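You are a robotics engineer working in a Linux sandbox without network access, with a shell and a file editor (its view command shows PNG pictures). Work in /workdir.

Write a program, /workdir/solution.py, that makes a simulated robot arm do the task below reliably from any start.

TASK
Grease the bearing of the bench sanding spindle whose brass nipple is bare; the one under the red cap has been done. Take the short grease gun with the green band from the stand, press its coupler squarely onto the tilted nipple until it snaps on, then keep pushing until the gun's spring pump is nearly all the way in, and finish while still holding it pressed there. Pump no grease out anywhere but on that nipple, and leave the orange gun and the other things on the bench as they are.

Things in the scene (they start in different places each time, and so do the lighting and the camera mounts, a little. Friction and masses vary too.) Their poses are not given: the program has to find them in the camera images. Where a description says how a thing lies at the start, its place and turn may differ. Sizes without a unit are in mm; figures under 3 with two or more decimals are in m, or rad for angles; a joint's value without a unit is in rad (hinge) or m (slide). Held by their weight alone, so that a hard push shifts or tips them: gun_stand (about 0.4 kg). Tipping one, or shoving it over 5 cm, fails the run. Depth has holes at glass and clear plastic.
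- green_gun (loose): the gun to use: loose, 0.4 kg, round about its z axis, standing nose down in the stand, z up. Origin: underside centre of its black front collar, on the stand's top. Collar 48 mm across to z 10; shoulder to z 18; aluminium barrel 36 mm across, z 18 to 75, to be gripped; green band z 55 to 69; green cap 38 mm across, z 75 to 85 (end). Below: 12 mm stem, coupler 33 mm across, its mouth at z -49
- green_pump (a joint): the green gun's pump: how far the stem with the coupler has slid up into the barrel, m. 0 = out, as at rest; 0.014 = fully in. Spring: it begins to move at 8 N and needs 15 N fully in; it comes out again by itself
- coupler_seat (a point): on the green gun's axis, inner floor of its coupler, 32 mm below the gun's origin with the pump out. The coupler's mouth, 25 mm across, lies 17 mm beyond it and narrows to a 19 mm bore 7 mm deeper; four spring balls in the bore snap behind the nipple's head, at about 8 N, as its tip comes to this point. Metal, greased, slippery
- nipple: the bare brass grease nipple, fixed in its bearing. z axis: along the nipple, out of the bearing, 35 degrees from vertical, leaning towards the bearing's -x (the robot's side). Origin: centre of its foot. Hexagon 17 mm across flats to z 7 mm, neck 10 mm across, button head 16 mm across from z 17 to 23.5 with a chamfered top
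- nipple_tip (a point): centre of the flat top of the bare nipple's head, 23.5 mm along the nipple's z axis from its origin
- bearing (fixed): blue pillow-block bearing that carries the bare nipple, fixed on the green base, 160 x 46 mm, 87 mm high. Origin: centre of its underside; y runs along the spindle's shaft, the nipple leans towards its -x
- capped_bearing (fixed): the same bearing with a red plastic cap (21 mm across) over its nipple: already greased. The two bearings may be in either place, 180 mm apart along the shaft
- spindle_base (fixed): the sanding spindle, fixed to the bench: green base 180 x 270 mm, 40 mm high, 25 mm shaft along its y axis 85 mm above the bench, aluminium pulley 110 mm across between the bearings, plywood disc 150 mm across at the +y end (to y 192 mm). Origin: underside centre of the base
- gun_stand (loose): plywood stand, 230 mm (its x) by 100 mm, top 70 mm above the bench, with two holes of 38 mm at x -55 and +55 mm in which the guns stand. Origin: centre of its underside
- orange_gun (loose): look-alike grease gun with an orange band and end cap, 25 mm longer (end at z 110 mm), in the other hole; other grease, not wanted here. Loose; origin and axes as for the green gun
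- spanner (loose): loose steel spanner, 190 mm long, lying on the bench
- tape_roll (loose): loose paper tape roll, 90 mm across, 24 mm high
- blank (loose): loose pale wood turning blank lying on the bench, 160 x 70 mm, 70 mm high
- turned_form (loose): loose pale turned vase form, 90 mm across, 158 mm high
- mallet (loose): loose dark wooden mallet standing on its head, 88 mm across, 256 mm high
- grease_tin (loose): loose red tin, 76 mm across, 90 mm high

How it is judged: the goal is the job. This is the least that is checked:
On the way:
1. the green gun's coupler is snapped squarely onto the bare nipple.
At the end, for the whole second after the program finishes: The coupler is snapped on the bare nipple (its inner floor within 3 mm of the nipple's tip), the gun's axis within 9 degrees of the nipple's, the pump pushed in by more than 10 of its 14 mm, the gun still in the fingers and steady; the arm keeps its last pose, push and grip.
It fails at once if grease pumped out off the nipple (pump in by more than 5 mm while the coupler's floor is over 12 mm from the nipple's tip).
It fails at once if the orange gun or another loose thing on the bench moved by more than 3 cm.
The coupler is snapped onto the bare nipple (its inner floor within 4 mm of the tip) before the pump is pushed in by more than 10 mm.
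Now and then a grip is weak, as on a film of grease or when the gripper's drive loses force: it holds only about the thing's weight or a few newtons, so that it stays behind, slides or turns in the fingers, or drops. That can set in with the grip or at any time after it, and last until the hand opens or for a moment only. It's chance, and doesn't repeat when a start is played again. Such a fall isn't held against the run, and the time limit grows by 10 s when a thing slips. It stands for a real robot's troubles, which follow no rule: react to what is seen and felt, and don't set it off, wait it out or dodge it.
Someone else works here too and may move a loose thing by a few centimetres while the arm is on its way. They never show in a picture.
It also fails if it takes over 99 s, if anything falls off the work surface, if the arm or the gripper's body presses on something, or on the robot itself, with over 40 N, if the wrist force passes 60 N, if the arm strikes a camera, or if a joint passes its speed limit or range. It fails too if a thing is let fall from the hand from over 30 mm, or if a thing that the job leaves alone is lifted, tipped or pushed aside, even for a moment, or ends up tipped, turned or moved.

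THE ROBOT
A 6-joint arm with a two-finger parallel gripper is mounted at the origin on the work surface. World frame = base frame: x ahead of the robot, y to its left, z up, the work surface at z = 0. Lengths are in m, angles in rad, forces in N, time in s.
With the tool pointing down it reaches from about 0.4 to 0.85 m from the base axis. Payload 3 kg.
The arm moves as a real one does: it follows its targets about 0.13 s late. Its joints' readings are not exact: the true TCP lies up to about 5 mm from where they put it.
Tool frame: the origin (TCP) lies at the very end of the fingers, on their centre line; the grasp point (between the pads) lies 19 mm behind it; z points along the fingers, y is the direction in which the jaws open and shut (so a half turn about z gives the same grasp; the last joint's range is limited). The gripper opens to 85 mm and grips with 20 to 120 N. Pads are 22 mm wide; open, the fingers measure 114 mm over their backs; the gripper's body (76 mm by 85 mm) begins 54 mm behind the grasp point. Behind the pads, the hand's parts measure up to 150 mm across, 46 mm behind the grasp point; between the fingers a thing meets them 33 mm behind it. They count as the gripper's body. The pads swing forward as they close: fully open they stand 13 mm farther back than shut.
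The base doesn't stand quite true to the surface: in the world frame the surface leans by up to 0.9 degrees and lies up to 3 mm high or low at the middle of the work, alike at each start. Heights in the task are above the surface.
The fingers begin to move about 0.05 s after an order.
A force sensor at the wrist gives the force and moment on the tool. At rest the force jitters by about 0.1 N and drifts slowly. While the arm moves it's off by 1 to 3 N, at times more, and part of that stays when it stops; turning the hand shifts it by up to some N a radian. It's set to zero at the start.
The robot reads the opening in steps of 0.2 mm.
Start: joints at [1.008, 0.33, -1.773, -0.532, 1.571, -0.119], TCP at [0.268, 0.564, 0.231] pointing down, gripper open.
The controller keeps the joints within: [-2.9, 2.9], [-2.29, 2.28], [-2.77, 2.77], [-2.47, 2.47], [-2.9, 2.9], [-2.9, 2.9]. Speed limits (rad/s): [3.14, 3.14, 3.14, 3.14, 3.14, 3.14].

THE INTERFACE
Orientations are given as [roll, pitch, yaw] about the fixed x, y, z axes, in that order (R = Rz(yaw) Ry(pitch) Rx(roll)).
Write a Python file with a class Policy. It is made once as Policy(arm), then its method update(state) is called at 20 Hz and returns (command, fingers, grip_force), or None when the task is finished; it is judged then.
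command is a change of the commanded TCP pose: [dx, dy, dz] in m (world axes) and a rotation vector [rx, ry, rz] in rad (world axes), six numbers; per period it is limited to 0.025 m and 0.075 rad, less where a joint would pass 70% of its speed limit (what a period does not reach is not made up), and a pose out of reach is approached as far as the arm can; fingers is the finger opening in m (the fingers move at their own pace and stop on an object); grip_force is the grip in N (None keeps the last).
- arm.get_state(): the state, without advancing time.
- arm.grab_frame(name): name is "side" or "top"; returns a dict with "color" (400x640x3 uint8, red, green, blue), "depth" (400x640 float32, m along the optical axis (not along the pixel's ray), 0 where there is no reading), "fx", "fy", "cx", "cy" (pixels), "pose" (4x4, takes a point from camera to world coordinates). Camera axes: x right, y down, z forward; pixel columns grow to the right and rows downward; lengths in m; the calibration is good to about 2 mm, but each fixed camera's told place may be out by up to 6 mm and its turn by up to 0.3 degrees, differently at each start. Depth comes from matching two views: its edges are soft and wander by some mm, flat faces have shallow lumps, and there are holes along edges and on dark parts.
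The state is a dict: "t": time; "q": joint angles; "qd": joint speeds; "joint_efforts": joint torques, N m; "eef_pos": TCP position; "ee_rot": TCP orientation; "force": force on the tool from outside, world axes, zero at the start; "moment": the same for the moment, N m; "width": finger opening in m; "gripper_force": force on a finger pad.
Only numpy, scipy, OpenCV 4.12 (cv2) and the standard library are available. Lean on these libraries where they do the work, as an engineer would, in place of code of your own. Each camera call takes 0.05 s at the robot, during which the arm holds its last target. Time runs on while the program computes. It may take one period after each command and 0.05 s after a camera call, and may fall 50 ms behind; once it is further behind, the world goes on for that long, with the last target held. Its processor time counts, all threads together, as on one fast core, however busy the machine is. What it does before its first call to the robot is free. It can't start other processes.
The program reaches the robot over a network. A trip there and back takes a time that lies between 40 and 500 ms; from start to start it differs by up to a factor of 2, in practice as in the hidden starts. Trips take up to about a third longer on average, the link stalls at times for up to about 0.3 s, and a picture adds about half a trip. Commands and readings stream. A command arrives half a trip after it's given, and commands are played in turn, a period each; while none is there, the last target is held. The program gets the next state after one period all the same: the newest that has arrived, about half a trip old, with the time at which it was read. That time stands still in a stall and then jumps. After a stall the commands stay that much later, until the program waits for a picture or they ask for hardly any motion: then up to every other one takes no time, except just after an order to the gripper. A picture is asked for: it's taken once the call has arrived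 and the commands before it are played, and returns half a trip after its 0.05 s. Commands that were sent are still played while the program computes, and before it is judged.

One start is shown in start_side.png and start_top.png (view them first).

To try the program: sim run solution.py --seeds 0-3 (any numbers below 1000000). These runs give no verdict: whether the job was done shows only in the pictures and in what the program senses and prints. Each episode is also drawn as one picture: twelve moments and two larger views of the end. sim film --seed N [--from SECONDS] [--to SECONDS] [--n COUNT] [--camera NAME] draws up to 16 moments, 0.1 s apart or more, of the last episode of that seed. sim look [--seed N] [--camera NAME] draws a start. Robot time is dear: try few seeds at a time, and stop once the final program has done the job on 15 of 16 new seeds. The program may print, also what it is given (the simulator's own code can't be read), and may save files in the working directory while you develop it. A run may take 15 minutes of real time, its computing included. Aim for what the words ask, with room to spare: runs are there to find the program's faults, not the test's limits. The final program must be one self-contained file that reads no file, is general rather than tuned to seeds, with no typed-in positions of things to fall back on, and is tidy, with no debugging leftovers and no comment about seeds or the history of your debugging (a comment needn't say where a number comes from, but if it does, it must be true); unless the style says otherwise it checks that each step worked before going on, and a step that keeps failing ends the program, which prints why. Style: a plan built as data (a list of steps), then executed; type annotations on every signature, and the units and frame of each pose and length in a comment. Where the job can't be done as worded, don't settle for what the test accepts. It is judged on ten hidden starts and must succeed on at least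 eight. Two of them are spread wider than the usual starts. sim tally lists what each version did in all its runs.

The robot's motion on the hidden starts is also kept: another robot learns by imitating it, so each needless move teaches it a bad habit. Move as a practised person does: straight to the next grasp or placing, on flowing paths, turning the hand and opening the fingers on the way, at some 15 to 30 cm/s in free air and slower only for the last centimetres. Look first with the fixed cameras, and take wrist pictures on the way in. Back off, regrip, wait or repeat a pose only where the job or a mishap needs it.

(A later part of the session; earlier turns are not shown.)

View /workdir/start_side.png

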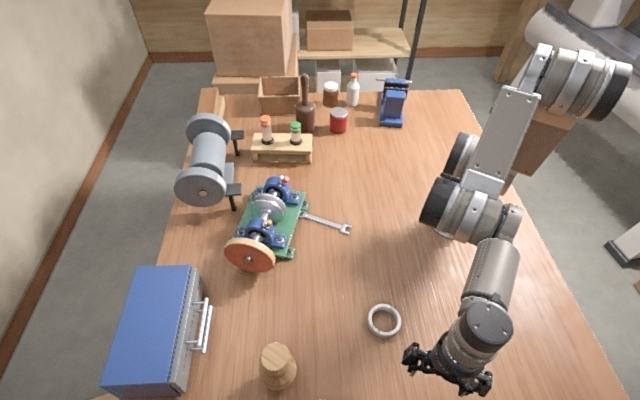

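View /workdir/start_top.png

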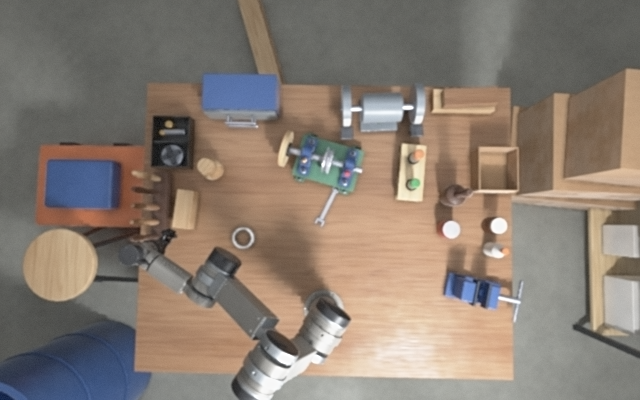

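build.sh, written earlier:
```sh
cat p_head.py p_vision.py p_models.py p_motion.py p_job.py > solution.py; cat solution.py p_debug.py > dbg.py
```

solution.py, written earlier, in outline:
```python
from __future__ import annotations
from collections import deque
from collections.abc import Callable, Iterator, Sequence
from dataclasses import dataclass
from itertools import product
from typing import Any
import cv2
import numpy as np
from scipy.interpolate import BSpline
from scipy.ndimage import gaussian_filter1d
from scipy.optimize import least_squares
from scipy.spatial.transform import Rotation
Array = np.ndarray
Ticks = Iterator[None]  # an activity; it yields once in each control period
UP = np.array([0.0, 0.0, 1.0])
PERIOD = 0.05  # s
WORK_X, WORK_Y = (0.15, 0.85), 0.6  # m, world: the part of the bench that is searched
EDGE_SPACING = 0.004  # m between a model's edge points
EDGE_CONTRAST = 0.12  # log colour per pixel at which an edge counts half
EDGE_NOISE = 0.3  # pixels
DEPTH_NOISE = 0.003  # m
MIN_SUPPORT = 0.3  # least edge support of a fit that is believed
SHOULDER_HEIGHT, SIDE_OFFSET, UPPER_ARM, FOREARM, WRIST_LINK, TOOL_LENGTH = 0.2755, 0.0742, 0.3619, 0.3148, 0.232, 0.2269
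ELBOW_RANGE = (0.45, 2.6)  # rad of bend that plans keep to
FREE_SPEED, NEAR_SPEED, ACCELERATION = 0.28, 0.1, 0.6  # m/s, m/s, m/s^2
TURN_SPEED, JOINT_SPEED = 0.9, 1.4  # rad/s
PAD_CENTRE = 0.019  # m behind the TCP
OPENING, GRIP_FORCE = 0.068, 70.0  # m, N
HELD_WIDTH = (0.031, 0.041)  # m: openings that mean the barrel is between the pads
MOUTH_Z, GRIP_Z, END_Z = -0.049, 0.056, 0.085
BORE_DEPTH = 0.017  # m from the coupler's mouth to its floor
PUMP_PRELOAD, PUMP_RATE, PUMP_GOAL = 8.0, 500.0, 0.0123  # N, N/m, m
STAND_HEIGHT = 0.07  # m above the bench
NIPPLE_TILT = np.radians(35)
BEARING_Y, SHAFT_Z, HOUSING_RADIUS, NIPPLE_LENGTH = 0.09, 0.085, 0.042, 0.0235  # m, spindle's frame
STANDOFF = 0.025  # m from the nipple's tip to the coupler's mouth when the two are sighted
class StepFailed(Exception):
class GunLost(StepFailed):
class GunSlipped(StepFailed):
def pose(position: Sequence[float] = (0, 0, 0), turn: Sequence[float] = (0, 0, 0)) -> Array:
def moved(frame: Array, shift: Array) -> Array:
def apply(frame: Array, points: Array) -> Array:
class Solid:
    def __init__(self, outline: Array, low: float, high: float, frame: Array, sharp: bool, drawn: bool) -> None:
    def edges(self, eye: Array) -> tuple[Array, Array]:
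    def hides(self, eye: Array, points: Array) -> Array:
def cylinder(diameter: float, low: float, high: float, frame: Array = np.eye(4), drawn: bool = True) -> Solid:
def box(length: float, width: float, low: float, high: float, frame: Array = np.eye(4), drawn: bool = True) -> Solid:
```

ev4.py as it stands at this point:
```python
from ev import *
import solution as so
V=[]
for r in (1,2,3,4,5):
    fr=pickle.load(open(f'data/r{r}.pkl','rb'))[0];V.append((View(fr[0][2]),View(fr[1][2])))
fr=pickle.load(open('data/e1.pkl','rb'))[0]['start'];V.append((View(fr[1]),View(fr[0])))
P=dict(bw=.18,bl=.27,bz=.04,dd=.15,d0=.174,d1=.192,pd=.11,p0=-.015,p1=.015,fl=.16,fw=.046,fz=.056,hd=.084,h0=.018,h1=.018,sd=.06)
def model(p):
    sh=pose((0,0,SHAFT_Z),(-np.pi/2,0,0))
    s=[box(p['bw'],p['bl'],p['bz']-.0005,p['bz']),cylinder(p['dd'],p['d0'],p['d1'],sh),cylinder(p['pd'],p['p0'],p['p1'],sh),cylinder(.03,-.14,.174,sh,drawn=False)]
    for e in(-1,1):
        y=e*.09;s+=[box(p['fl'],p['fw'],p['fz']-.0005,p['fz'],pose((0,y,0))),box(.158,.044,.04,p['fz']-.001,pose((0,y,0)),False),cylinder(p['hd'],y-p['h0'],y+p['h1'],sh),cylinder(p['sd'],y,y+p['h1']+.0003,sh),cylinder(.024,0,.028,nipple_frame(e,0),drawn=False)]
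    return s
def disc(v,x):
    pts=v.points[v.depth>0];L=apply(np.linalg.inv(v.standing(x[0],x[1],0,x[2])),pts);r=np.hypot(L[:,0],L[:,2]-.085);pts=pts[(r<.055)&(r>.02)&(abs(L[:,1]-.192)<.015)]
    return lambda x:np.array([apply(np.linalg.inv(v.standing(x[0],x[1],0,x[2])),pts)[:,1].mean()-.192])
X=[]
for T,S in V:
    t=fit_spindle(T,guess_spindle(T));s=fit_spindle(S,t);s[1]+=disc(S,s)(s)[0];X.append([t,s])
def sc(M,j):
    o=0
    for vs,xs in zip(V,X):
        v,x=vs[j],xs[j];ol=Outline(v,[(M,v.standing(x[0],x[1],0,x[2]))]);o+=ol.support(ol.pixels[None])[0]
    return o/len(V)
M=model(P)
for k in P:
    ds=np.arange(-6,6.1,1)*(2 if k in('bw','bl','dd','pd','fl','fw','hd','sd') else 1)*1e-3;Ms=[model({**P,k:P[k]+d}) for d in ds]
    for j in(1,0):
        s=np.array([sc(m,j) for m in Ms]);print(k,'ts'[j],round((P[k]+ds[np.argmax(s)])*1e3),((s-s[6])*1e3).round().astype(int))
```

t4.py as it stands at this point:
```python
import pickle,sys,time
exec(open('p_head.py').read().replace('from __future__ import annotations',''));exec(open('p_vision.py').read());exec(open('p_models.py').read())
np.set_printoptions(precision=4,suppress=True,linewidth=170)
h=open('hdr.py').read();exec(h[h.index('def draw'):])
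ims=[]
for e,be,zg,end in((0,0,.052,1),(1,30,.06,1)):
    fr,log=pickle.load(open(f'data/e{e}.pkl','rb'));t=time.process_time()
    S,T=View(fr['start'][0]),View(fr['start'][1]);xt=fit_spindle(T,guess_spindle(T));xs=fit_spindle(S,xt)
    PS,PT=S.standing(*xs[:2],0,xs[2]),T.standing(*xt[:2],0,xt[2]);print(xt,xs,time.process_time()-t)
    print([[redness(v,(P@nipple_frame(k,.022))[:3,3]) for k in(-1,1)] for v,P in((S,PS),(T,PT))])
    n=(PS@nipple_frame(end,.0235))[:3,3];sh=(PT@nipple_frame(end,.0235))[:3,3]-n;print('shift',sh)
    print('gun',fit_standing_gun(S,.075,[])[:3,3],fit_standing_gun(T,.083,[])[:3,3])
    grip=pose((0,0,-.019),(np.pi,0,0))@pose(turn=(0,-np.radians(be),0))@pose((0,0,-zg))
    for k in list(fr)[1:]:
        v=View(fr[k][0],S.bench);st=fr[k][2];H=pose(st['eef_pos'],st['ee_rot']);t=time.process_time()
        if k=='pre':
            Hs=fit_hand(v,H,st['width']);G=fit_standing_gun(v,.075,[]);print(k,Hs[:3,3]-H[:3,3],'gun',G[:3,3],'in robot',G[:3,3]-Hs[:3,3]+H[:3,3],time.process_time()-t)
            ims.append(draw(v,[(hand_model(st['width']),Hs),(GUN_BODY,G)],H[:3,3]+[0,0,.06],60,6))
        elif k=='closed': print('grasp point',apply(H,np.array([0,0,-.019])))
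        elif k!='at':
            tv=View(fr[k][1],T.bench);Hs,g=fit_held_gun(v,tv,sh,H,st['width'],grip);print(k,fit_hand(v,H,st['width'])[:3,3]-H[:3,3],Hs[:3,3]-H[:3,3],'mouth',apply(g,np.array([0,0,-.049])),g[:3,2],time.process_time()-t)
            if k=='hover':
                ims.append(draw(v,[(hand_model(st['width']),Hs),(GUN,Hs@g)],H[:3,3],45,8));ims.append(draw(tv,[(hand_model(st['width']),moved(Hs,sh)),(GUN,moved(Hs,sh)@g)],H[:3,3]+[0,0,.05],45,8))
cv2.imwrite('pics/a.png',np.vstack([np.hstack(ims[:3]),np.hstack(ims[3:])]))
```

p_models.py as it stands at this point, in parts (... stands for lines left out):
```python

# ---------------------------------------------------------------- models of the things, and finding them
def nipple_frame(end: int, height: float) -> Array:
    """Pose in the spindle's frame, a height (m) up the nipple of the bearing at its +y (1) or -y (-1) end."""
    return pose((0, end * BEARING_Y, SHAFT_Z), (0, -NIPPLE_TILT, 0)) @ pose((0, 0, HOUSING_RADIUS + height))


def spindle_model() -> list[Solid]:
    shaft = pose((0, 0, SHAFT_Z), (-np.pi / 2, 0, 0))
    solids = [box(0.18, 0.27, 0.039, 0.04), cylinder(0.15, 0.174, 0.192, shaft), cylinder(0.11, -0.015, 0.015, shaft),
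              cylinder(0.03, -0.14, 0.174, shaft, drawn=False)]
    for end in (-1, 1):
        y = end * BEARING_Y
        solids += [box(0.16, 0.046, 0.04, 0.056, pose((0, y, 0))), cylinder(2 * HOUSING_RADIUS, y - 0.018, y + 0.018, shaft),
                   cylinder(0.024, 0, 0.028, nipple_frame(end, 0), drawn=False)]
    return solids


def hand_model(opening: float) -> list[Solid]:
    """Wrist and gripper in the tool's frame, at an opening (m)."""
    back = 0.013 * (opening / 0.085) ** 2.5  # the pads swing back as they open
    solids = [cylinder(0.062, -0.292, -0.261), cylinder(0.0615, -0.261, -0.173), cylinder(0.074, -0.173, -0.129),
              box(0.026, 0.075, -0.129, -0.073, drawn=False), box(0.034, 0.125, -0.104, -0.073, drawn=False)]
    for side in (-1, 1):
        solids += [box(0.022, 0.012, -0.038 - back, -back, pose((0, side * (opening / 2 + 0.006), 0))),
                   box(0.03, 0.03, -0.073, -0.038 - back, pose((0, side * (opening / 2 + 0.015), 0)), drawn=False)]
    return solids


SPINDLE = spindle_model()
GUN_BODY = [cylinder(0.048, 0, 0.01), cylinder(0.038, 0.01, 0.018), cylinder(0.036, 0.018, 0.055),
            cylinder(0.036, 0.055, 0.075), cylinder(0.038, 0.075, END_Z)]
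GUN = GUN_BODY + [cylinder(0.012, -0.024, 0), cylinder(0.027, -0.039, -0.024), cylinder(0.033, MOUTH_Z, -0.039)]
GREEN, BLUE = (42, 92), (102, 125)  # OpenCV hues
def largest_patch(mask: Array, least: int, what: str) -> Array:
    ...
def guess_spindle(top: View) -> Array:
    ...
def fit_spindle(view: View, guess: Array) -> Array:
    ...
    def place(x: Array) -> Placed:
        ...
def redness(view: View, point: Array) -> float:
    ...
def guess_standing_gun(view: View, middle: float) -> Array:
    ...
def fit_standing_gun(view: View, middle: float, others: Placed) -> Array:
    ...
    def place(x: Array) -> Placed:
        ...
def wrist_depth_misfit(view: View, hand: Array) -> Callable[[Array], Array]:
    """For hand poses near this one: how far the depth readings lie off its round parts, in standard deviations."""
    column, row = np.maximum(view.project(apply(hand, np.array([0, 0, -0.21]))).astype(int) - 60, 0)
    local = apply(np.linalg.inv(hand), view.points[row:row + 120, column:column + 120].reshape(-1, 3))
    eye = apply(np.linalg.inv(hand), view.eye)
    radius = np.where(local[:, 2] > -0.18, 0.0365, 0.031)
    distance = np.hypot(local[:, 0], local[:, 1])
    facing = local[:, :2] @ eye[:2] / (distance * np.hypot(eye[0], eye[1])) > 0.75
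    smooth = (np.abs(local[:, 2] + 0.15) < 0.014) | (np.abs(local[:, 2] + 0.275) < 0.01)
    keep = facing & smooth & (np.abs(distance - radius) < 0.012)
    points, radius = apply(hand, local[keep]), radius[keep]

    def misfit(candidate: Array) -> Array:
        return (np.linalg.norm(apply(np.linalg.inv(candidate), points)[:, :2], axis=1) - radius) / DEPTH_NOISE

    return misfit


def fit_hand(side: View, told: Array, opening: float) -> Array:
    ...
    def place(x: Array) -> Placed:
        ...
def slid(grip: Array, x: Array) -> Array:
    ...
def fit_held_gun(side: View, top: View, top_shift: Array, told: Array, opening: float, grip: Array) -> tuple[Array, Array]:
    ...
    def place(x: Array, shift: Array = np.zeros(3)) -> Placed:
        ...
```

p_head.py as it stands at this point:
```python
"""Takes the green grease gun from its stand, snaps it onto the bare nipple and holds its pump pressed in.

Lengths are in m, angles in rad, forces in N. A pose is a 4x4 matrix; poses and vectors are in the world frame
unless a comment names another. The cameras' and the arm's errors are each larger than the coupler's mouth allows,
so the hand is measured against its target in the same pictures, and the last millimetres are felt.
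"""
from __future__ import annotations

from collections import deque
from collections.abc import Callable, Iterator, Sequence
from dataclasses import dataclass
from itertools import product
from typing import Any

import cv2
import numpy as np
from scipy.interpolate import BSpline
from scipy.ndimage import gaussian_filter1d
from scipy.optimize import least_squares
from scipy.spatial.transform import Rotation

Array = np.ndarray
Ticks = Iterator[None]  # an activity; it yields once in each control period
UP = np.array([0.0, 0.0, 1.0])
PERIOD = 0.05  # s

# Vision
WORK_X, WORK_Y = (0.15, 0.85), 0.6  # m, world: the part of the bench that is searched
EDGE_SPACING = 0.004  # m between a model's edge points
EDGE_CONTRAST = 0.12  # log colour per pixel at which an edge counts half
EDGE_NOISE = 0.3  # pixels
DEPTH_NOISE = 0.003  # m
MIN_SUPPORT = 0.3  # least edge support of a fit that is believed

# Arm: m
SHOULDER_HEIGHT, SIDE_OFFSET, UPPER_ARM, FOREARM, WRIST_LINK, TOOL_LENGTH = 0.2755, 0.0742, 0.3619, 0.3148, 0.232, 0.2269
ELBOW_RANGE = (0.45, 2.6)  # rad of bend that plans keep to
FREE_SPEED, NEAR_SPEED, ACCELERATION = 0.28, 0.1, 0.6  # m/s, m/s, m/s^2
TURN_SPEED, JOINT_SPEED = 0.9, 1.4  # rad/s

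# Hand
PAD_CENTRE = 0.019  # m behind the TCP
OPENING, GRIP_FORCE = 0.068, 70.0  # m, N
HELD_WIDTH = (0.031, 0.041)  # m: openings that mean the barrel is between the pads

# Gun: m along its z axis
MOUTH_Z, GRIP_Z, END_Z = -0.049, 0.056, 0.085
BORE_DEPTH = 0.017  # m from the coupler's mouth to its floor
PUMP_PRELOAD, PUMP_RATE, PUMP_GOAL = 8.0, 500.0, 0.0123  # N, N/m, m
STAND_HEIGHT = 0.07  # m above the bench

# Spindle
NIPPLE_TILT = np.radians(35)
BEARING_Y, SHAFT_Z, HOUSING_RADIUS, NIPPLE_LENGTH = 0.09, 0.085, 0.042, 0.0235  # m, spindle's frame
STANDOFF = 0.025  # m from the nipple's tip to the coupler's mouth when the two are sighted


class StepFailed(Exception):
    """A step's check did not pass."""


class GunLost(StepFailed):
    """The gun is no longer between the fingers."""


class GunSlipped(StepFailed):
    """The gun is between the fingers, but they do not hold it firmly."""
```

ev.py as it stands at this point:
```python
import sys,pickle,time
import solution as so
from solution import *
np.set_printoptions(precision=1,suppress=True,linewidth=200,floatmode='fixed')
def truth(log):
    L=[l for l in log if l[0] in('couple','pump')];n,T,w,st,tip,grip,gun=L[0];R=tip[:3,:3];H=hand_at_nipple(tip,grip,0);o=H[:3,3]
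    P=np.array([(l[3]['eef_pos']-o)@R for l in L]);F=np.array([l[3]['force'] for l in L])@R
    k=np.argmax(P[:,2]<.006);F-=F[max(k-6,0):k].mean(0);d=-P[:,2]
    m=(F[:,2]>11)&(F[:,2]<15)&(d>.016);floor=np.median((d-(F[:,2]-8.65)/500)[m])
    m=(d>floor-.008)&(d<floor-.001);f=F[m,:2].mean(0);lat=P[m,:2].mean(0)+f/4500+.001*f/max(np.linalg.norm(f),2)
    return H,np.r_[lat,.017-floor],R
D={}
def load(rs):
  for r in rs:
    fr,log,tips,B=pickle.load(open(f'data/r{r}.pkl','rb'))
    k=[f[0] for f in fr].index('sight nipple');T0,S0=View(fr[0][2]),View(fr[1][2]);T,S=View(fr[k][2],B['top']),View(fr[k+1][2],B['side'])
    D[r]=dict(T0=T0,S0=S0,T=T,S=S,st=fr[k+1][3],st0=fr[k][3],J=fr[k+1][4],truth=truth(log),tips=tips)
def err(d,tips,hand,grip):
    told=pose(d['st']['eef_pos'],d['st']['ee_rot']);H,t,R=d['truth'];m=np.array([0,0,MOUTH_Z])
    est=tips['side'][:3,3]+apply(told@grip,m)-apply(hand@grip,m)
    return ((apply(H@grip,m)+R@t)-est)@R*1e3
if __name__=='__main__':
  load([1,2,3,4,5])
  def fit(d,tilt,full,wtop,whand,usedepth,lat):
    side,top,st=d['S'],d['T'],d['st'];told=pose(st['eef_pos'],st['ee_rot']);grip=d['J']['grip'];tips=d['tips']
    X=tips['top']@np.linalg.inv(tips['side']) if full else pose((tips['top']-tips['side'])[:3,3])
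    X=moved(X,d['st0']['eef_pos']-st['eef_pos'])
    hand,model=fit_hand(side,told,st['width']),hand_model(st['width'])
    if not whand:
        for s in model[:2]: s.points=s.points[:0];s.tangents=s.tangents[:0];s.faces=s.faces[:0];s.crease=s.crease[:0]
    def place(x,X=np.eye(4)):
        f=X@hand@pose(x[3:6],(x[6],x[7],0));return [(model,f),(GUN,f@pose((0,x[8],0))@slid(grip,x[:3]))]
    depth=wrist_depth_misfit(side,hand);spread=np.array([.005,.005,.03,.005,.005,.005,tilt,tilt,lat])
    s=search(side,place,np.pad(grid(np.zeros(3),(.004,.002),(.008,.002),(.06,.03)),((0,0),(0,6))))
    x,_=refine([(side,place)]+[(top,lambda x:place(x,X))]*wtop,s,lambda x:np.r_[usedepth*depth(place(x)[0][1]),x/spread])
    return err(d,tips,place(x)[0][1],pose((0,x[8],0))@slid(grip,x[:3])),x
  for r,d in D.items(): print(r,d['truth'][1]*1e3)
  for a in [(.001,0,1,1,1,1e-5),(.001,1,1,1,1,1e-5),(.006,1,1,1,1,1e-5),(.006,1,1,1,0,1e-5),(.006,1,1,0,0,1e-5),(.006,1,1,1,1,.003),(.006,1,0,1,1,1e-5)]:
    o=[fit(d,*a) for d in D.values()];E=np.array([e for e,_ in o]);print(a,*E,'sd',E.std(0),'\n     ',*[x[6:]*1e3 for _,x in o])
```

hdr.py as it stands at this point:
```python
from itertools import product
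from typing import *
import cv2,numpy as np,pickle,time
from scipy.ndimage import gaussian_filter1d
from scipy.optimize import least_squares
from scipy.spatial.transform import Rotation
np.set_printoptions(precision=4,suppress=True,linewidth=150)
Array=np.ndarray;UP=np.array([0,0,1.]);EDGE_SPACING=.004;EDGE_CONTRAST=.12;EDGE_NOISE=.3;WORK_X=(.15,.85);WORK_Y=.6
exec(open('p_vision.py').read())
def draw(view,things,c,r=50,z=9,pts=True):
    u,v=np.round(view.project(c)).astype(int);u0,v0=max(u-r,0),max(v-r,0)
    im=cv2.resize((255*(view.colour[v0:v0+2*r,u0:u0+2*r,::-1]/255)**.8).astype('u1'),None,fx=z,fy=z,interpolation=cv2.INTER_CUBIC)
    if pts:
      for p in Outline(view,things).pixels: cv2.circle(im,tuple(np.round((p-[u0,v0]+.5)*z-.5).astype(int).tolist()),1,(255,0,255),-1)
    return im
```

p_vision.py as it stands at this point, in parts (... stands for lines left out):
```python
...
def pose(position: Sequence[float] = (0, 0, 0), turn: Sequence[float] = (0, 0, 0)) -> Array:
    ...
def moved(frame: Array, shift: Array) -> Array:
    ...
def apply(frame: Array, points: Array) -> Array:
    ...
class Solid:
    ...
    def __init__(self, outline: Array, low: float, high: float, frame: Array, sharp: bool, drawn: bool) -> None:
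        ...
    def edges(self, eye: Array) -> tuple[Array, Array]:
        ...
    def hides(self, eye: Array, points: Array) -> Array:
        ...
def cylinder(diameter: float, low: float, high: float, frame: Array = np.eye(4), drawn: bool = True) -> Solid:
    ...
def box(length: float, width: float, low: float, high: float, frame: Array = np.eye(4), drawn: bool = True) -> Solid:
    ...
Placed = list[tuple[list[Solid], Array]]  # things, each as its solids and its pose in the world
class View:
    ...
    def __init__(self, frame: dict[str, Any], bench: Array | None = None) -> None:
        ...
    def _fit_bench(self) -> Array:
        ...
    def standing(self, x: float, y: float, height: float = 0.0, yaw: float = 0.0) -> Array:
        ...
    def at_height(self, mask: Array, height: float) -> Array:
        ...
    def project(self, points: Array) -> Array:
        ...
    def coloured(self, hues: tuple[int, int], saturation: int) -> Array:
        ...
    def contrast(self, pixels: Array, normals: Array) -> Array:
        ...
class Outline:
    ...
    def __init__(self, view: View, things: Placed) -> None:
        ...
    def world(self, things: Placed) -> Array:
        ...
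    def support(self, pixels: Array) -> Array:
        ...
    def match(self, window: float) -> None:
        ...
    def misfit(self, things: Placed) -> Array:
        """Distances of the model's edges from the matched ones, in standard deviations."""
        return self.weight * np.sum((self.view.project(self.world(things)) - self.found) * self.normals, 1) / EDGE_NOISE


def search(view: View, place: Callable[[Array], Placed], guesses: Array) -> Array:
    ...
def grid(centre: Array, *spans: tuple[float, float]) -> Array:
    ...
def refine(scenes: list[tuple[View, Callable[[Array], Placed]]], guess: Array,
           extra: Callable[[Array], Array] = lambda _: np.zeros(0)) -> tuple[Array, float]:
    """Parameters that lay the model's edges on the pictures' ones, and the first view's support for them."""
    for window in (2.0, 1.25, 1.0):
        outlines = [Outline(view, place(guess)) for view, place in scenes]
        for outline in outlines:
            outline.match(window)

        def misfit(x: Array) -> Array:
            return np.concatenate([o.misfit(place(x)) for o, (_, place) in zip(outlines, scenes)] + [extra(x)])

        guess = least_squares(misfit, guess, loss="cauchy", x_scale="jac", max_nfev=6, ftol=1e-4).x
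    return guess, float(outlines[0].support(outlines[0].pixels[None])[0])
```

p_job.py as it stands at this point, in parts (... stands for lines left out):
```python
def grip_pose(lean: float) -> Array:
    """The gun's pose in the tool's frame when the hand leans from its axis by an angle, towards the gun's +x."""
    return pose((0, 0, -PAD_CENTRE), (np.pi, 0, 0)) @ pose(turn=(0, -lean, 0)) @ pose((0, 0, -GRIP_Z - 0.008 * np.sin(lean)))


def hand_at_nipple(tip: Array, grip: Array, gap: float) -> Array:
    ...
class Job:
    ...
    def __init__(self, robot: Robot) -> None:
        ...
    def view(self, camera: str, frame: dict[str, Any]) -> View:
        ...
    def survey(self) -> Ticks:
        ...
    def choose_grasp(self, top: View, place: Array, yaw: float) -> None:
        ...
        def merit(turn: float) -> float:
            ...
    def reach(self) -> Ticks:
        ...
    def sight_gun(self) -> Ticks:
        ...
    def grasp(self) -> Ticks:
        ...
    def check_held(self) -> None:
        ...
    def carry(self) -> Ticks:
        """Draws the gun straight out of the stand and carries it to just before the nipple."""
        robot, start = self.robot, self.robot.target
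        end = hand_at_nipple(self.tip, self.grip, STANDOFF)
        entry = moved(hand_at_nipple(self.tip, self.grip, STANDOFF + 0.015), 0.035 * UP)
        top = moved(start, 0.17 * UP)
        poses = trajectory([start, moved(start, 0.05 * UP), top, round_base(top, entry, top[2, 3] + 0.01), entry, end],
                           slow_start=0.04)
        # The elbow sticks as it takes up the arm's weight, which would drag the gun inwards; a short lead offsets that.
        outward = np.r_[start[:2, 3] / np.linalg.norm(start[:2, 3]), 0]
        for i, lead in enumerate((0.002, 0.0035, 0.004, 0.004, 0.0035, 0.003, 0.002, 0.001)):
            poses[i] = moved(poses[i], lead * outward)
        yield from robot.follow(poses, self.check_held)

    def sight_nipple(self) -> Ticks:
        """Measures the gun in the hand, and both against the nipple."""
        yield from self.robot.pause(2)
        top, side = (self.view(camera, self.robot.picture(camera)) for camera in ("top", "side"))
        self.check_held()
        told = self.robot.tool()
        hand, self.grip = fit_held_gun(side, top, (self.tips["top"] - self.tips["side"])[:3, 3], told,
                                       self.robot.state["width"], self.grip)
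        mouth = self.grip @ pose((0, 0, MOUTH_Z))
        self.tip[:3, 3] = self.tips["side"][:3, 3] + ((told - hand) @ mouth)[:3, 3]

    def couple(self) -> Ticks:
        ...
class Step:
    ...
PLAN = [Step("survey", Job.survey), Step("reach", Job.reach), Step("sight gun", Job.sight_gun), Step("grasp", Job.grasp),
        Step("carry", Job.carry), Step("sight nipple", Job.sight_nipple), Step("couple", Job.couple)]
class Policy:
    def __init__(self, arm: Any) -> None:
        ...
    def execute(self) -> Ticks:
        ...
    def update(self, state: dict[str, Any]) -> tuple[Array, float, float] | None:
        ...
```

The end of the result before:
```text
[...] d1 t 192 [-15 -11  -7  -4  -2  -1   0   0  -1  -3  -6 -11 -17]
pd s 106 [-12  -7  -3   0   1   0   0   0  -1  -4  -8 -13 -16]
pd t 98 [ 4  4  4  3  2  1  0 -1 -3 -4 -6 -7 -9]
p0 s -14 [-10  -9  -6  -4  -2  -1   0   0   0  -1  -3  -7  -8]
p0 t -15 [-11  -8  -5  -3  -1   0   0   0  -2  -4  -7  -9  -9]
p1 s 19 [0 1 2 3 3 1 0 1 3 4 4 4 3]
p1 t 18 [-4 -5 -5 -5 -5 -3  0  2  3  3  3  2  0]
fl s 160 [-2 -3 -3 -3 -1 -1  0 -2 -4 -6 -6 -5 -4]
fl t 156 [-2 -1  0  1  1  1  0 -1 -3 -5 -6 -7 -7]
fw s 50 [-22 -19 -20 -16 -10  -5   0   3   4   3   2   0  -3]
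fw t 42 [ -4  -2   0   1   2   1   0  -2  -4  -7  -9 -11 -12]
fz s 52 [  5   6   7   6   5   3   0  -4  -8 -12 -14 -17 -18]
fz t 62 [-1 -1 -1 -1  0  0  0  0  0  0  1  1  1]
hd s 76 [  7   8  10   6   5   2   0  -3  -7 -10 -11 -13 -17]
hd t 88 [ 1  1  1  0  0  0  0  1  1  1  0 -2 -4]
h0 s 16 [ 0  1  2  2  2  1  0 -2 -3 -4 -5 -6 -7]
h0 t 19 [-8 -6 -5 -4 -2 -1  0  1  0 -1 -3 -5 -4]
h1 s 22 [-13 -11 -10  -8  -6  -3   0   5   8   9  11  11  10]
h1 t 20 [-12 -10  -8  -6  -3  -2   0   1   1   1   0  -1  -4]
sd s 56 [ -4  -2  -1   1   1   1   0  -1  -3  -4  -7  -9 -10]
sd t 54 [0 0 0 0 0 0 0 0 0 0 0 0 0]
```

```bash
cd /workdir; python3 - <<'E'
s=open('ev4.py').read();s=s[:s.index("M=model(P)")]
s+='''
P.update(h0=.02,h1=.02,fz=.053,d0=.173,hd=.082,sd=.056)
for it in range(3):
    M=model(P);o=[]
    for vs,xs in zip(V,X):
        for j in(0,1):
            v=vs[j];pl=lambda x:[(M,v.standing(x[0],x[1],0,x[2]))];dd=disc(v,xs[j]) if j else (lambda x:np.zeros(0))
            free,_=refine([(v,pl)],xs[j]);xs[j],_=refine([(v,pl)],xs[j],lambda x:np.repeat(dd(x),100)/.002)
            if j:o+=[dd(free)*1e3,dd(xs[j])*1e3]
    print(*o)
    for k in ['d0','pd','p0','p1','fz','hd','h0','h1','sd','bz']:
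        ds=np.arange(-3,3.1,1)*(2 if k in('pd','hd','sd') else 1)*1e-3;Ms=[model({**P,k:P[k]+d}) for d in ds]
        P[k]+=ds[np.argmax([sc(m,0)+sc(m,1) for m in Ms])]
    print({k:round(float(v)*1e3) for k,v in P.items()})
h=open('hdr.py').read();exec(h[h.index('def draw'):]);M=model(P)
cv2.imwrite('pics/a.png',np.hstack([draw(V[i][1],[(M,V[i][1].standing(*X[i][1][:2],0,X[i][1][2]))],np.r_[X[i][1][:2]+[0,.02],.07],55,11) for i in(1,3)]))
'''
open('ev5.py','w').write(s)
E
OMP_NUM_THREADS=1 python3 ev5.py
```

View /workdir/pics/a.png

```text
[-0.7] [-0.4] [1.6] [1.0] [-0.8] [-0.5] [-0.1] [-0.0] [-1.1] [-0.7] [-0.4] [-0.3]
{'bw': 180, 'bl': 270, 'bz': 38, 'dd': 150, 'd0': 172, 'd1': 192, 'pd': 106, 'p0': -16, 'p1': 17, 'fl': 160, 'fw': 46, 'fz': 52, 'hd': 76, 'h0': 19, 'h1': 18, 'sd': 56}
[-0.5] [-0.3] [1.6] [1.2] [-0.9] [-0.5] [0.1] [0.1] [-0.9] [-0.5] [-0.8] [-0.6]
{'bw': 180, 'bl': 270, 'bz': 37, 'dd': 150, 'd0': 172, 'd1': 192, 'pd': 106, 'p0': -16, 'p1': 17, 'fl': 160, 'fw': 46, 'fz': 52, 'hd': 76, 'h0': 19, 'h1': 18, 'sd': 56}
[-0.5] [-0.3] [1.6] [1.2] [-0.8] [-0.5] [0.1] [0.1] [-0.7] [-0.5] [-0.8] [-0.6]
{'bw': 180, 'bl': 270, 'bz': 36, 'dd': 150, 'd0': 172, 'd1': 192, 'pd': 106, 'p0': -16, 'p1': 17, 'fl': 160, 'fw': 46, 'fz': 52, 'hd': 76, 'h0': 19, 'h1': 18, 'sd': 56}
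```

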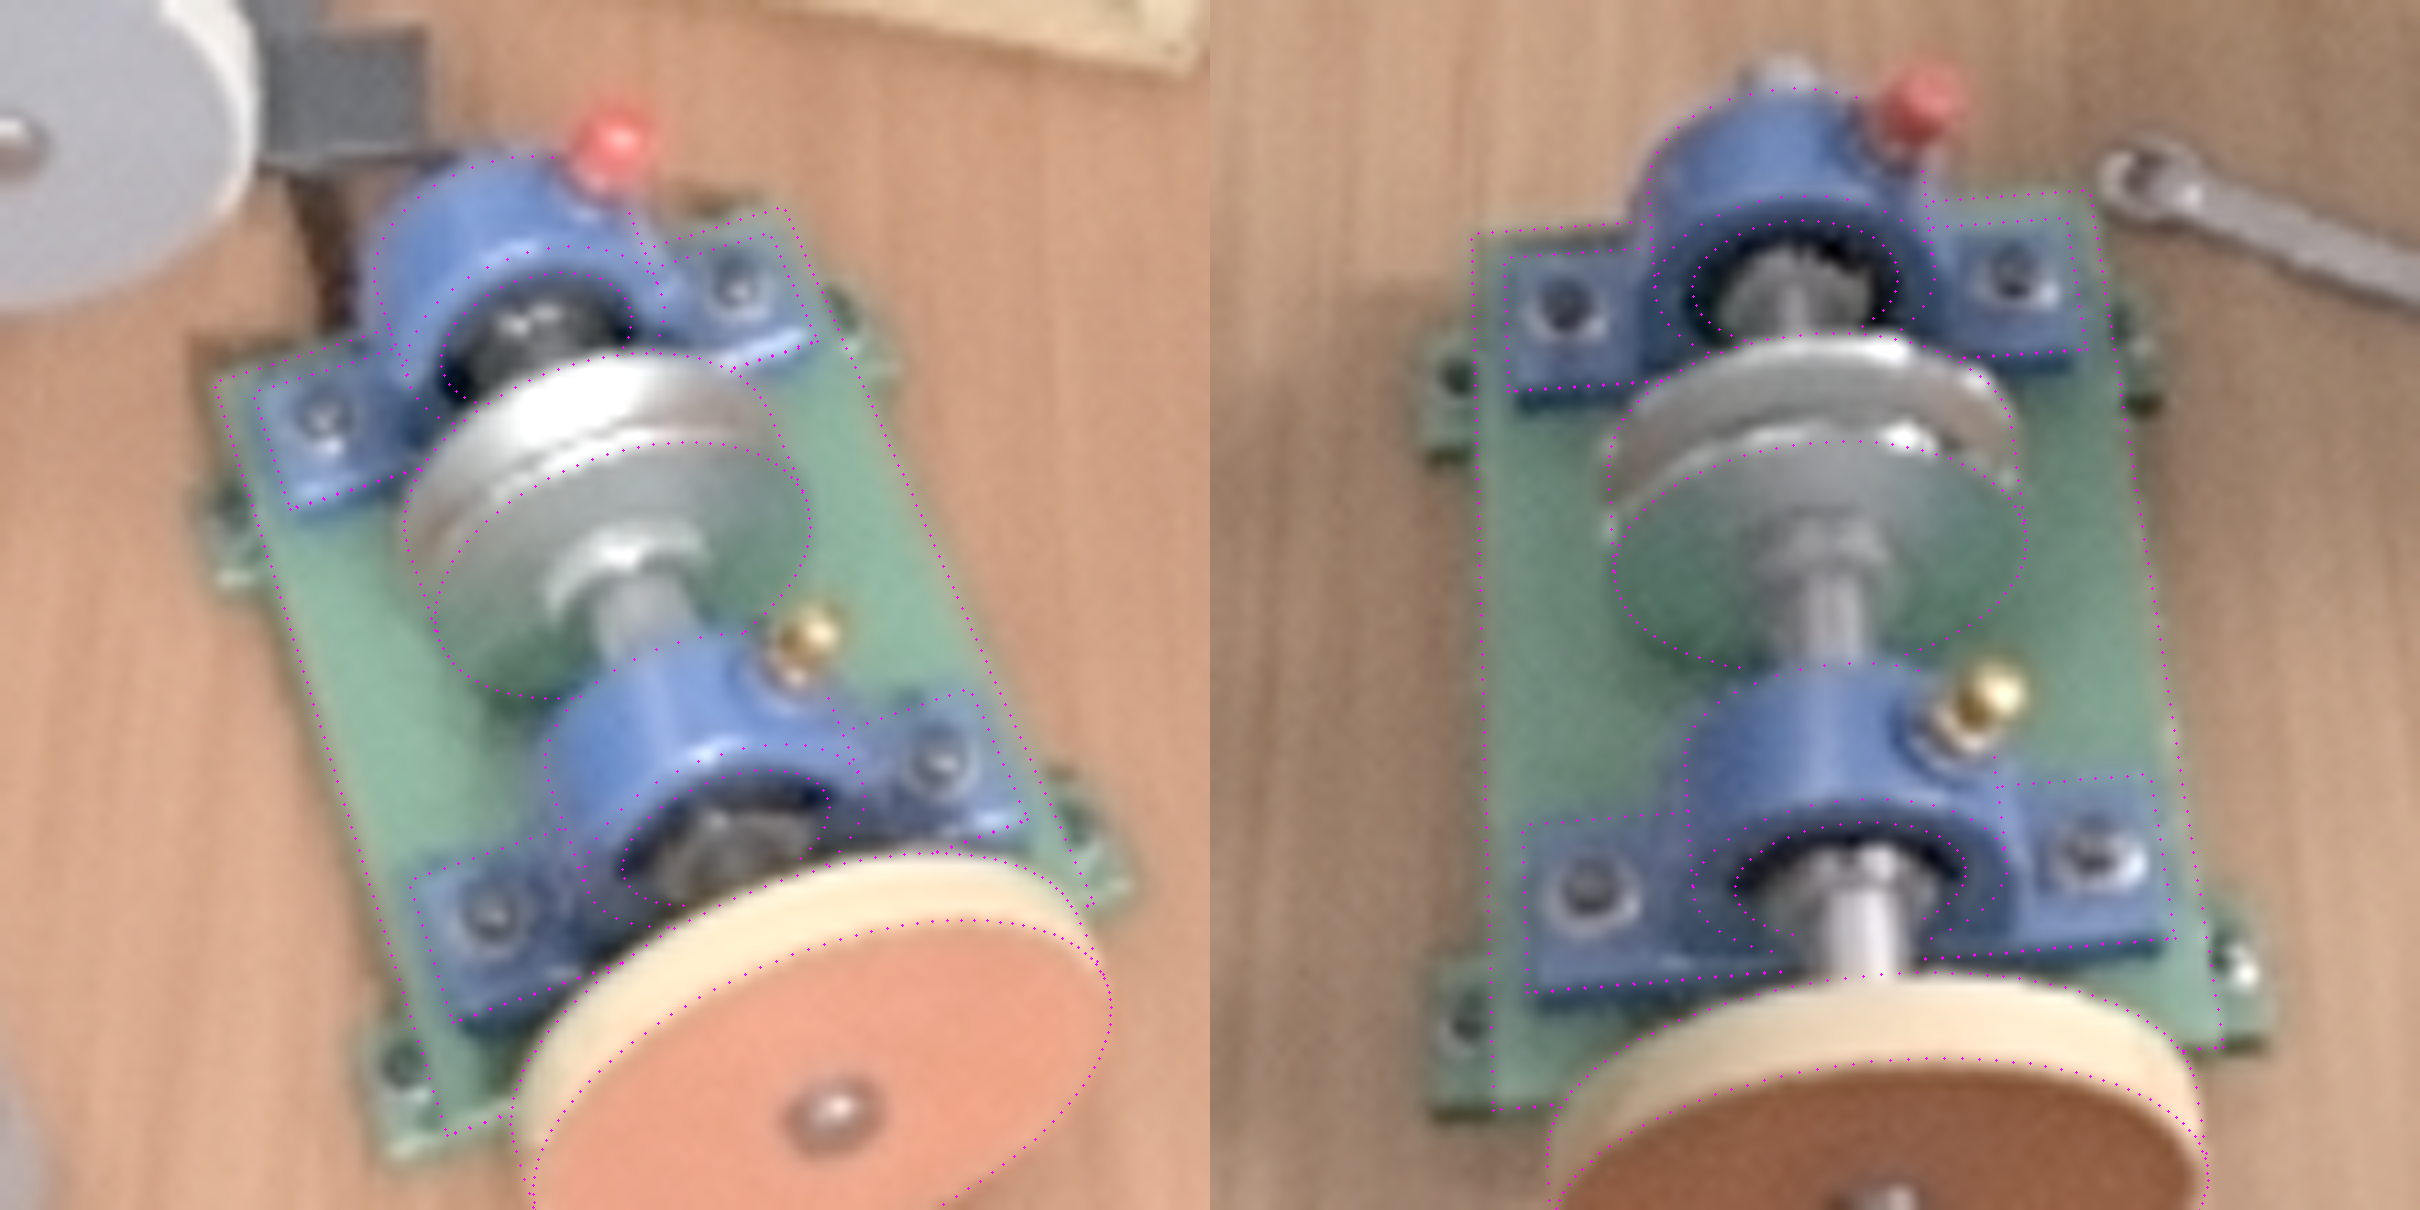

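```bash
cd /workdir; python3 - <<'E'
s=open('p_models.py').read()
a=s.index("def spindle_model");b=s.index("def hand_model")
s=s[:a]+'''def spindle_model() -> list[Solid]:
    """Base, disc, pulley, shaft and bearings in the spindle's frame; rounded edges make some sizes a little smaller."""
    shaft = pose((0, 0, SHAFT_Z), (-np.pi / 2, 0, 0))
    solids = [box(0.18, 0.27, 0.0375, 0.038), cylinder(0.15, 0.172, 0.192, shaft), cylinder(0.107, -0.016, 0.016, shaft),
              cylinder(0.03, -0.14, 0.172, shaft, drawn=False)]
    for end in (-1, 1):
        y = end * BEARING_Y
        solids += [box(0.16, 0.046, 0.0515, 0.052, pose((0, y, 0))), box(0.158, 0.044, 0.038, 0.051, pose((0, y, 0)), False),
                   cylinder(0.079, y - 0.018, y + 0.018, shaft), cylinder(0.056, y, y + 0.0183, shaft),
                   cylinder(0.024, -0.005, 0.028, nipple_frame(end, 0), drawn=False)]
    return solids


'''+s[b:]
s=s.replace("HOUSING_RADIUS + height","NIPPLE_FOOT + height")
open('p_models.py','w').write(s)
s=open('p_head.py').read()
s=s.replace("HOUSING_RADIUS, NIPPLE_LENGTH = 0.09, 0.085, 0.042","NIPPLE_FOOT, NIPPLE_LENGTH = 0.09, 0.085, 0.044")
open('p_head.py','w').write(s)
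s=open('ev.py').read()
s=s.replace("    D[r]=dict(","""    a=fit_spindle(T0,guess_spindle(T0));b=fit_spindle(S0,a);yaw=(a[2]+b[2])/2;e=1 if (tips['top'][1,3]>a[1]) else -1
    tips={'top':T0.standing(*a[:2],0,yaw)@nipple_frame(e,.0235),'side':S0.standing(*b[:2],0,yaw)@nipple_frame(e,.0235)}
    D[r]=dict(""").replace("    X=moved(X,d['st0']['eef_pos']-st['eef_pos'])\n","")
open('ev.py','w').write(s)
E
sh build.sh; OMP_NUM_THREADS=1 python3 ev.py | grep sd; python3 - <<'E'
import pickle,numpy as np
np.set_printoptions(precision=1,suppress=True,linewidth=200,floatmode='fixed')
from solution import *
for r in range(1,6):
    fr,log,tips,B=pickle.load(open(f'data/r{r}.pkl','rb'));print(r)
    G=[l for l in log if l[0] in('grasp','carry')];k=[i for i,l in enumerate(G) if l[3]['width']<.06][0];R=G[0][6][:3,:3];f0=np.mean([l[3]['force'] for l in G[k-3:k]],0);p0=G[k][3]['eef_pos']
    for l in G[k+1:k+36]:
        s=l[3];d=(s['eef_pos']-p0)*1e3
        if (s['gripper_force']<50 or d[2]>1) and d[2]<55: print('  ',round(s['width']*1e3,1),round(s['gripper_force']),(s['force']-f0)@R,d@R)
E
```

```text
(0.001, 0, 1, 1, 1, 1e-05) [-1.1 -3.1 -2.1] [2.6 3.4 3.0] [ 0.6  0.1 -0.1] [0.5 2.6 1.7] [1.0 4.9 6.3] sd [1.2 2.8 2.9] 
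(0.001, 1, 1, 1, 1, 1e-05) [-1.2 -3.0 -2.0] [2.6 2.7 2.5] [ 0.7  0.1 -0.2] [0.5 2.6 1.8] [0.9 4.7 6.1] sd [1.2 2.7 2.7] 
(0.006, 1, 1, 1, 1, 1e-05) [-1.3 -3.0 -2.1] [2.3 2.7 2.5] [ 0.7  0.4 -0.0] [0.6 2.7 1.9] [0.9 4.7 6.2] sd [1.1 2.7 2.8] 
(0.006, 1, 1, 1, 0, 1e-05) [-1.4 -3.3 -2.3] [1.4 1.1 0.8] [0.8 0.4 0.2] [0.3 2.4 1.8] [0.8 4.2 5.9] sd [1.0 2.5 2.7] 
(0.006, 1, 1, 0, 0, 1e-05) [-1.4 -3.1 -2.3] [1.7 1.7 1.0] [0.9 0.6 0.5] [0.4 2.0 2.2] [1.1 4.5 6.6] sd [1.1 2.5 2.9] 
(0.006, 1, 1, 1, 1, 0.003) [-1.2 -3.1 -2.0] [2.3 2.6 1.7] [1.2 0.9 0.7] [0.6 2.7 1.9] [0.8 4.3 6.3] sd [1.1 2.5 2.7] 
(0.006, 1, 0, 1, 1, 1e-05) [-0.6 -1.1  1.0] [3.7 5.8 4.7] [-1.0 -2.1 -1.3] [-0.2  1.9  1.0] [-0.6  0.9  1.4] sd [1.7 2.7 1.9] 
1
   51.2 0 [ 0.1 -0.0  0.3] [ 0.0  0.0 -0.6]
   44.9 0 [ 0.2 -0.1  0.5] [ 0.1  0.0 -0.8]
   37.4 2 [-0.1  2.5  1.8] [ 0.1  0.0 -0.8]
   35.0 70 [-0.2 -0.7 -5.3] [-0.6  0.1  1.0]
   35.0 70 [-0.2 -0.1 -4.3] [-0.5  0.1  6.7]
   35.0 70 [ 0.6  0.1 -4.6] [-0.7  0.1 10.5]
   35.0 70 [ 0.9 -0.7 -4.5] [-1.2  0.1 14.8]
   35.0 70 [ 0.9 -0.7 -4.6] [-1.6  0.1 18.5]
   35.0 70 [ 0.5 -0.6 -3.7] [-2.3  0.0 23.1]
   35.0 70 [ 0.4  0.8 -5.0] [-2.8 -0.0 28.1]
   35.0 70 [ 0.9  1.0 -3.8] [-2.8  0.0 31.9]
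   35.0 70 [ 0.3 -0.3 -4.9] [-2.8  0.0 37.5]
   35.0 70 [ 0.8 -0.7 -5.1] [-2.7  0.1 43.8]
   35.0 70 [-0.3 -1.5 -5.4] [-2.5  0.1 53.2]
2
   52.5 0 [ 0.2  0.2 -0.1] [-0.1 -0.0 -0.7]
   44.9 0 [0.2 0.5 0.1] [-0.1 -0.0 -0.9]
   36.3 23 [ 0.3 -3.6  1.6] [ 0.1 -0.2 -0.7]
   35.0 70 [ 0.0  0.3 -6.2] [-0.6 -0.0  1.1]
   35.0 70 [-0.1  0.4 -5.7] [-0.4  0.0  5.8]
   35.0 70 [ 0.0  0.2 -4.2] [ 0.1  0.1 15.3]
   35.0 70 [ 0.2  0.4 -4.7] [-0.1  0.1 21.6]
   35.0 70 [-0.2  0.9 -5.0] [-0.3  0.1 26.7]
   35.0 70 [-0.0  0.9 -5.1] [-0.4  0.0 27.8]
   35.0 70 [-0.4  0.4 -5.1] [-0.6  0.1 34.2]
   35.0 70 [ 0.2  0.2 -5.4] [-0.6  0.1 41.3]
3
   51.2 0 [-0.1 -0.0 -0.2] [ 0.1 -0.0 -0.3]
   43.7 0 [-0.0  0.1 -0.1] [ 0.1  0.0 -0.6]
   36.5 43 [-0.5 -8.1  5.3] [ 0.4 -0.5 -0.3]
   35.9 38 [ 0.4 -0.6  3.5] [ 0.3 -0.2 -0.8]
   35.9 34 [-0.9 -0.9  1.4] [ 0.3 -0.2 -1.4]
   35.9 34 [-0.4 -0.7 -3.8] [ 0.4 -0.3 -1.1]
   36.1 35 [ 0.0 -0.5 -3.6] [ 0.9 -0.1 -0.1]
   36.3 35 [ 0.4 -0.1 -4.9] [1.0 0.0 1.1]
   35.7 70 [ 0.1  0.1 -7.3] [0.8 0.1 4.0]
   35.5 70 [ 0.7  0.3 -6.9] [1.0 0.1 9.1]
   35.5 70 [ 0.3  0.4 -5.6] [ 1.2  0.1 13.1]
   35.5 70 [ 0.6  0.2 -4.7] [ 1.2  0.4 19.3]
   35.5 70 [ 0.2  0.4 -4.4] [ 0.8  0.8 25.4]
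   35.5 70 [ 0.2 -0.0 -4.8] [ 0.6  1.0 29.4]
   35.5 70 [ 0.6  0.5 -4.8] [ 0.4  1.2 35.9]
   35.5 70 [ 0.5 -0.1 -5.8] [ 0.4  1.3 42.5]
   35.5 70 [ 0.8  0.1 -5.9] [ 0.5  1.4 52.9]
4
   48.7 0 [-0.1  0.3  0.4] [ 0.1  0.2 -0.3]
   41.1 0 [0.2 0.4 0.5] [ 0.3  0.6 -0.4]
   35.7 40 [-0.0 -0.0 -2.7] [ 0.8  0.8 -0.2]
   36.1 33 [-0.1 -0.3 -2.2] [ 0.8  0.8 -0.2]
   36.3 31 [-0.2 -0.7 -1.2] [ 0.8  0.9 -0.2]
   36.3 31 [-0.4 -1.3  0.7] [ 0.9  1.1 -0.2]
   36.3 31 [-0.4 -0.8 -0.8] [ 1.1  1.4 -0.1]
   36.3 31 [-0.3 -0.7 -1.9] [1.2 1.5 0.0]
   36.3 31 [-0.3 -0.5 -4.0] [1.0 1.7 0.3]
   36.5 31 [-0.5 -0.0 -3.2] [1.0 1.7 2.8]
   35.5 70 [ 0.4 -0.0 -5.6] [1.5 1.7 7.4]
   35.5 70 [ 1.3 -0.2 -4.1] [ 1.7  1.6 15.4]
   35.5 70 [ 0.9  0.5 -4.4] [ 1.2  1.9 20.4]
   35.5 70 [ 0.3  1.0 -4.7] [ 0.6  2.2 25.4]
   35.5 70 [ 0.3  1.0 -4.7] [ 0.6  2.2 25.4]
   35.5 70 [ 0.3  0.1 -5.2] [ 0.1  2.4 30.8]
   35.5 70 [ 0.3  0.2 -4.5] [-0.1  2.5 37.0]
   35.5 70 [ 0.1  0.7 -5.4] [-0.1  2.4 44.4]
   35.5 70 [-0.2  0.3 -5.0] [ 0.1  2.3 54.7]
5
   51.2 0 [-0.4 -0.4  0.1] [-0.2  0.3 -0.7]
   47.4 0 [-0.2 -0.1 -0.1] [-0.2  0.4 -0.9]
   39.9 0 [-0.1 -0.3 -0.0] [-0.3  0.6 -1.1]
   34.8 70 [-0.2 -0.1 -6.1] [-0.6  0.9  1.3]
   34.8 70 [ 0.5 -0.4 -4.3] [ 0.2  1.3 16.5]
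   34.8 70 [-0.1 -0.6 -3.7] [-0.2  1.4 24.5]
   34.8 70 [ 0.2 -0.4 -4.5] [-0.5  1.5 30.3]
   34.8 70 [ 0.2 -0.1 -4.3] [-0.6  1.5 36.5]
   34.8 70 [ 0.4 -0.5 -4.6] [-0.6  1.5 39.9]
   34.8 70 [-0.3 -0.1 -4.7] [-0.6  1.6 44.9]
   34.8 70 [ 0.2 -0.6 -4.5] [-0.5  1.5 53.4]
```

```bash
cd /workdir; python3 - <<'E'
s=open('p_vision.py').read()
s=s.replace('''        """Distances of the model's edges from the matched ones, in standard deviations."""
        return self.weight * np.sum((self.view.project(self.world(things)) - self.found) * self.normals, 1) / EDGE_NOISE
''','''        """Distances of the model's edges from the matched ones, in standard deviations, with outliers subdued."""
        distance = np.sum((self.view.project(self.world(things)) - self.found) * self.normals, axis=1) / EDGE_NOISE
        return EDGE_SHARE * self.weight * np.sign(distance) * np.sqrt(np.log1p(distance ** 2))
''').replace('''guess, loss="cauchy", x_scale="jac", max_nfev=6, ftol=1e-4)''','''guess, x_scale="jac", max_nfev=5, ftol=1e-3)''')
open('p_vision.py','w').write(s)
s=open('p_head.py').read()
s=s.replace("EDGE_NOISE = 0.3  # pixels\nDEPTH_NOISE = 0.003  # m\n","EDGE_NOISE = 0.5  # pixels\nEDGE_SHARE = 0.4  # weight of an edge point, whose error is much like its neighbours'\nDEPTH_NOISE = 0.002  # m, of a whole patch\n").replace("-0.049, 0.056, 0.085","-0.049, 0.053, 0.085")
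open('p_head.py','w').write(s)
s=open('p_models.py').read()
s=s.replace('''        return (np.linalg.norm(apply(np.linalg.inv(candidate), points)[:, :2], axis=1) - radius) / DEPTH_NOISE
''','''        errors = np.linalg.norm(apply(np.linalg.inv(candidate), points)[:, :2], axis=1) - radius
        return np.array([errors[patch].mean() for patch in (body, ~body) if patch.sum() > 15]) / DEPTH_NOISE
''').replace("points, radius = apply(hand, local[keep]), radius[keep]","points, radius, body = apply(hand, local[keep]), radius[keep], body[keep]").replace("radius = np.where(local[:, 2] > -0.18, 0.0365, 0.031)","body = local[:, 2] > -0.18\n    radius = np.where(body, 0.0365, 0.031)")
open('p_models.py','w').write(s)
s=open('p_job.py').read()
s=s.replace("-GRIP_Z - 0.008 * np.sin(lean)","-GRIP_Z").replace("(0.002, 0.0035, 0.004, 0.004, 0.0035, 0.003, 0.002, 0.001)","np.interp(range(14), (-1, 2, 14), (0, 0.003, 0))").replace("self.robot.pause(2)","self.robot.pause(5)")
open('p_job.py','w').write(s)
s=open('ev.py').read()
s=s[:s.index("  for a in [")]+'''  for a in [(.001,1,0,1,1,1e-5),(.004,1,0,1,1,1e-5),(.004,1,0,1,1,.002),(.004,1,1,1,1,1e-5)]:
    o=[fit(d,*a) for d in D.values()];E=np.array([e for e,_ in o]);print(a,*E,'sd',E.std(0),'\\n     ',*[x[6:]*1e3 for _,x in o])
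  for r,d in D.items():
    st=d['st'];told=pose(st['eef_pos'],st['ee_rot']);h=fit_hand(d['S'],told,st['width']);print(r,wrist_depth_misfit(d['S'],h)(h)*2,(h-told)[:3,3]*1e3)
'''
open('ev.py','w').write(s)
E
sh build.sh; OMP_NUM_THREADS=1 python3 ev.py
```

```text
1 [ 0.2 -2.9  1.3]
2 [2.9 3.9 4.8]
3 [ 0.8 -0.5  2.0]
4 [1.1 2.1 3.7]
5 [-1.9 -1.3  1.5]
(0.001, 1, 0, 1, 1, 1e-05) [ 1.3 -0.5  0.8] [0.6 3.0 2.7] [ 1.2 -0.5  0.5] [1.5 2.4 2.1] [ 1.8 -0.7  0.1] sd [0.4 1.6 1.0] 
      [-0.1  0.1  0.0] [-0.0 -0.0  0.0] [-0.0  0.0 -0.0] [-0.0  0.0 -0.0] [ 0.0  0.0 -0.0]
(0.004, 1, 0, 1, 1, 1e-05) [ 1.2 -0.7  0.5] [0.6 2.9 2.7] [ 1.3 -0.5  0.4] [1.6 2.3 2.1] [ 1.9 -0.6  0.1] sd [0.4 1.6 1.0] 
      [-1.0  0.8  0.0] [-0.2  0.1  0.0] [ 0.1  0.1 -0.0] [-0.1  0.2 -0.0] [ 0.3  0.2 -0.0]
(0.004, 1, 0, 1, 1, 0.002) [ 1.2 -0.8  0.5] [0.2 2.5 2.4] [ 1.4 -0.2  0.7] [1.8 2.6 2.4] [ 2.0 -0.4  0.5] sd [0.6 1.5 0.9] 
      [-1.0  0.8  0.0] [-0.1 -0.0  0.5] [-0.1  0.2 -0.4] [-0.2  0.2 -0.3] [ 0.2  0.2 -0.3]
(0.004, 1, 1, 1, 1, 1e-05) [ 0.2 -2.3 -1.6] [-0.8  1.1  1.1] [1.8 0.2 0.6] [1.4 2.5 2.3] [3.6 2.3 4.1] sd [1.5 1.8 1.9] 
      [-2.2  0.9  0.0] [ 0.7 -0.5 -0.0] [ 0.6  0.3 -0.0] [-0.0 -0.5 -0.0] [ 2.4  0.3 -0.0]
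1 [0.4 0.3] [ 1.7 -1.3 -1.7]
2 [ 1.0 -0.8] [ 1.0 -4.5 -3.4]
3 [0.1 0.3] [ 8.2  3.2 -1.8]
4 [ 0.6 -0.0] [2.8 3.3 3.4]
5 [ 0.8 -0.6] [ 2.9 -3.3 -3.3]
```

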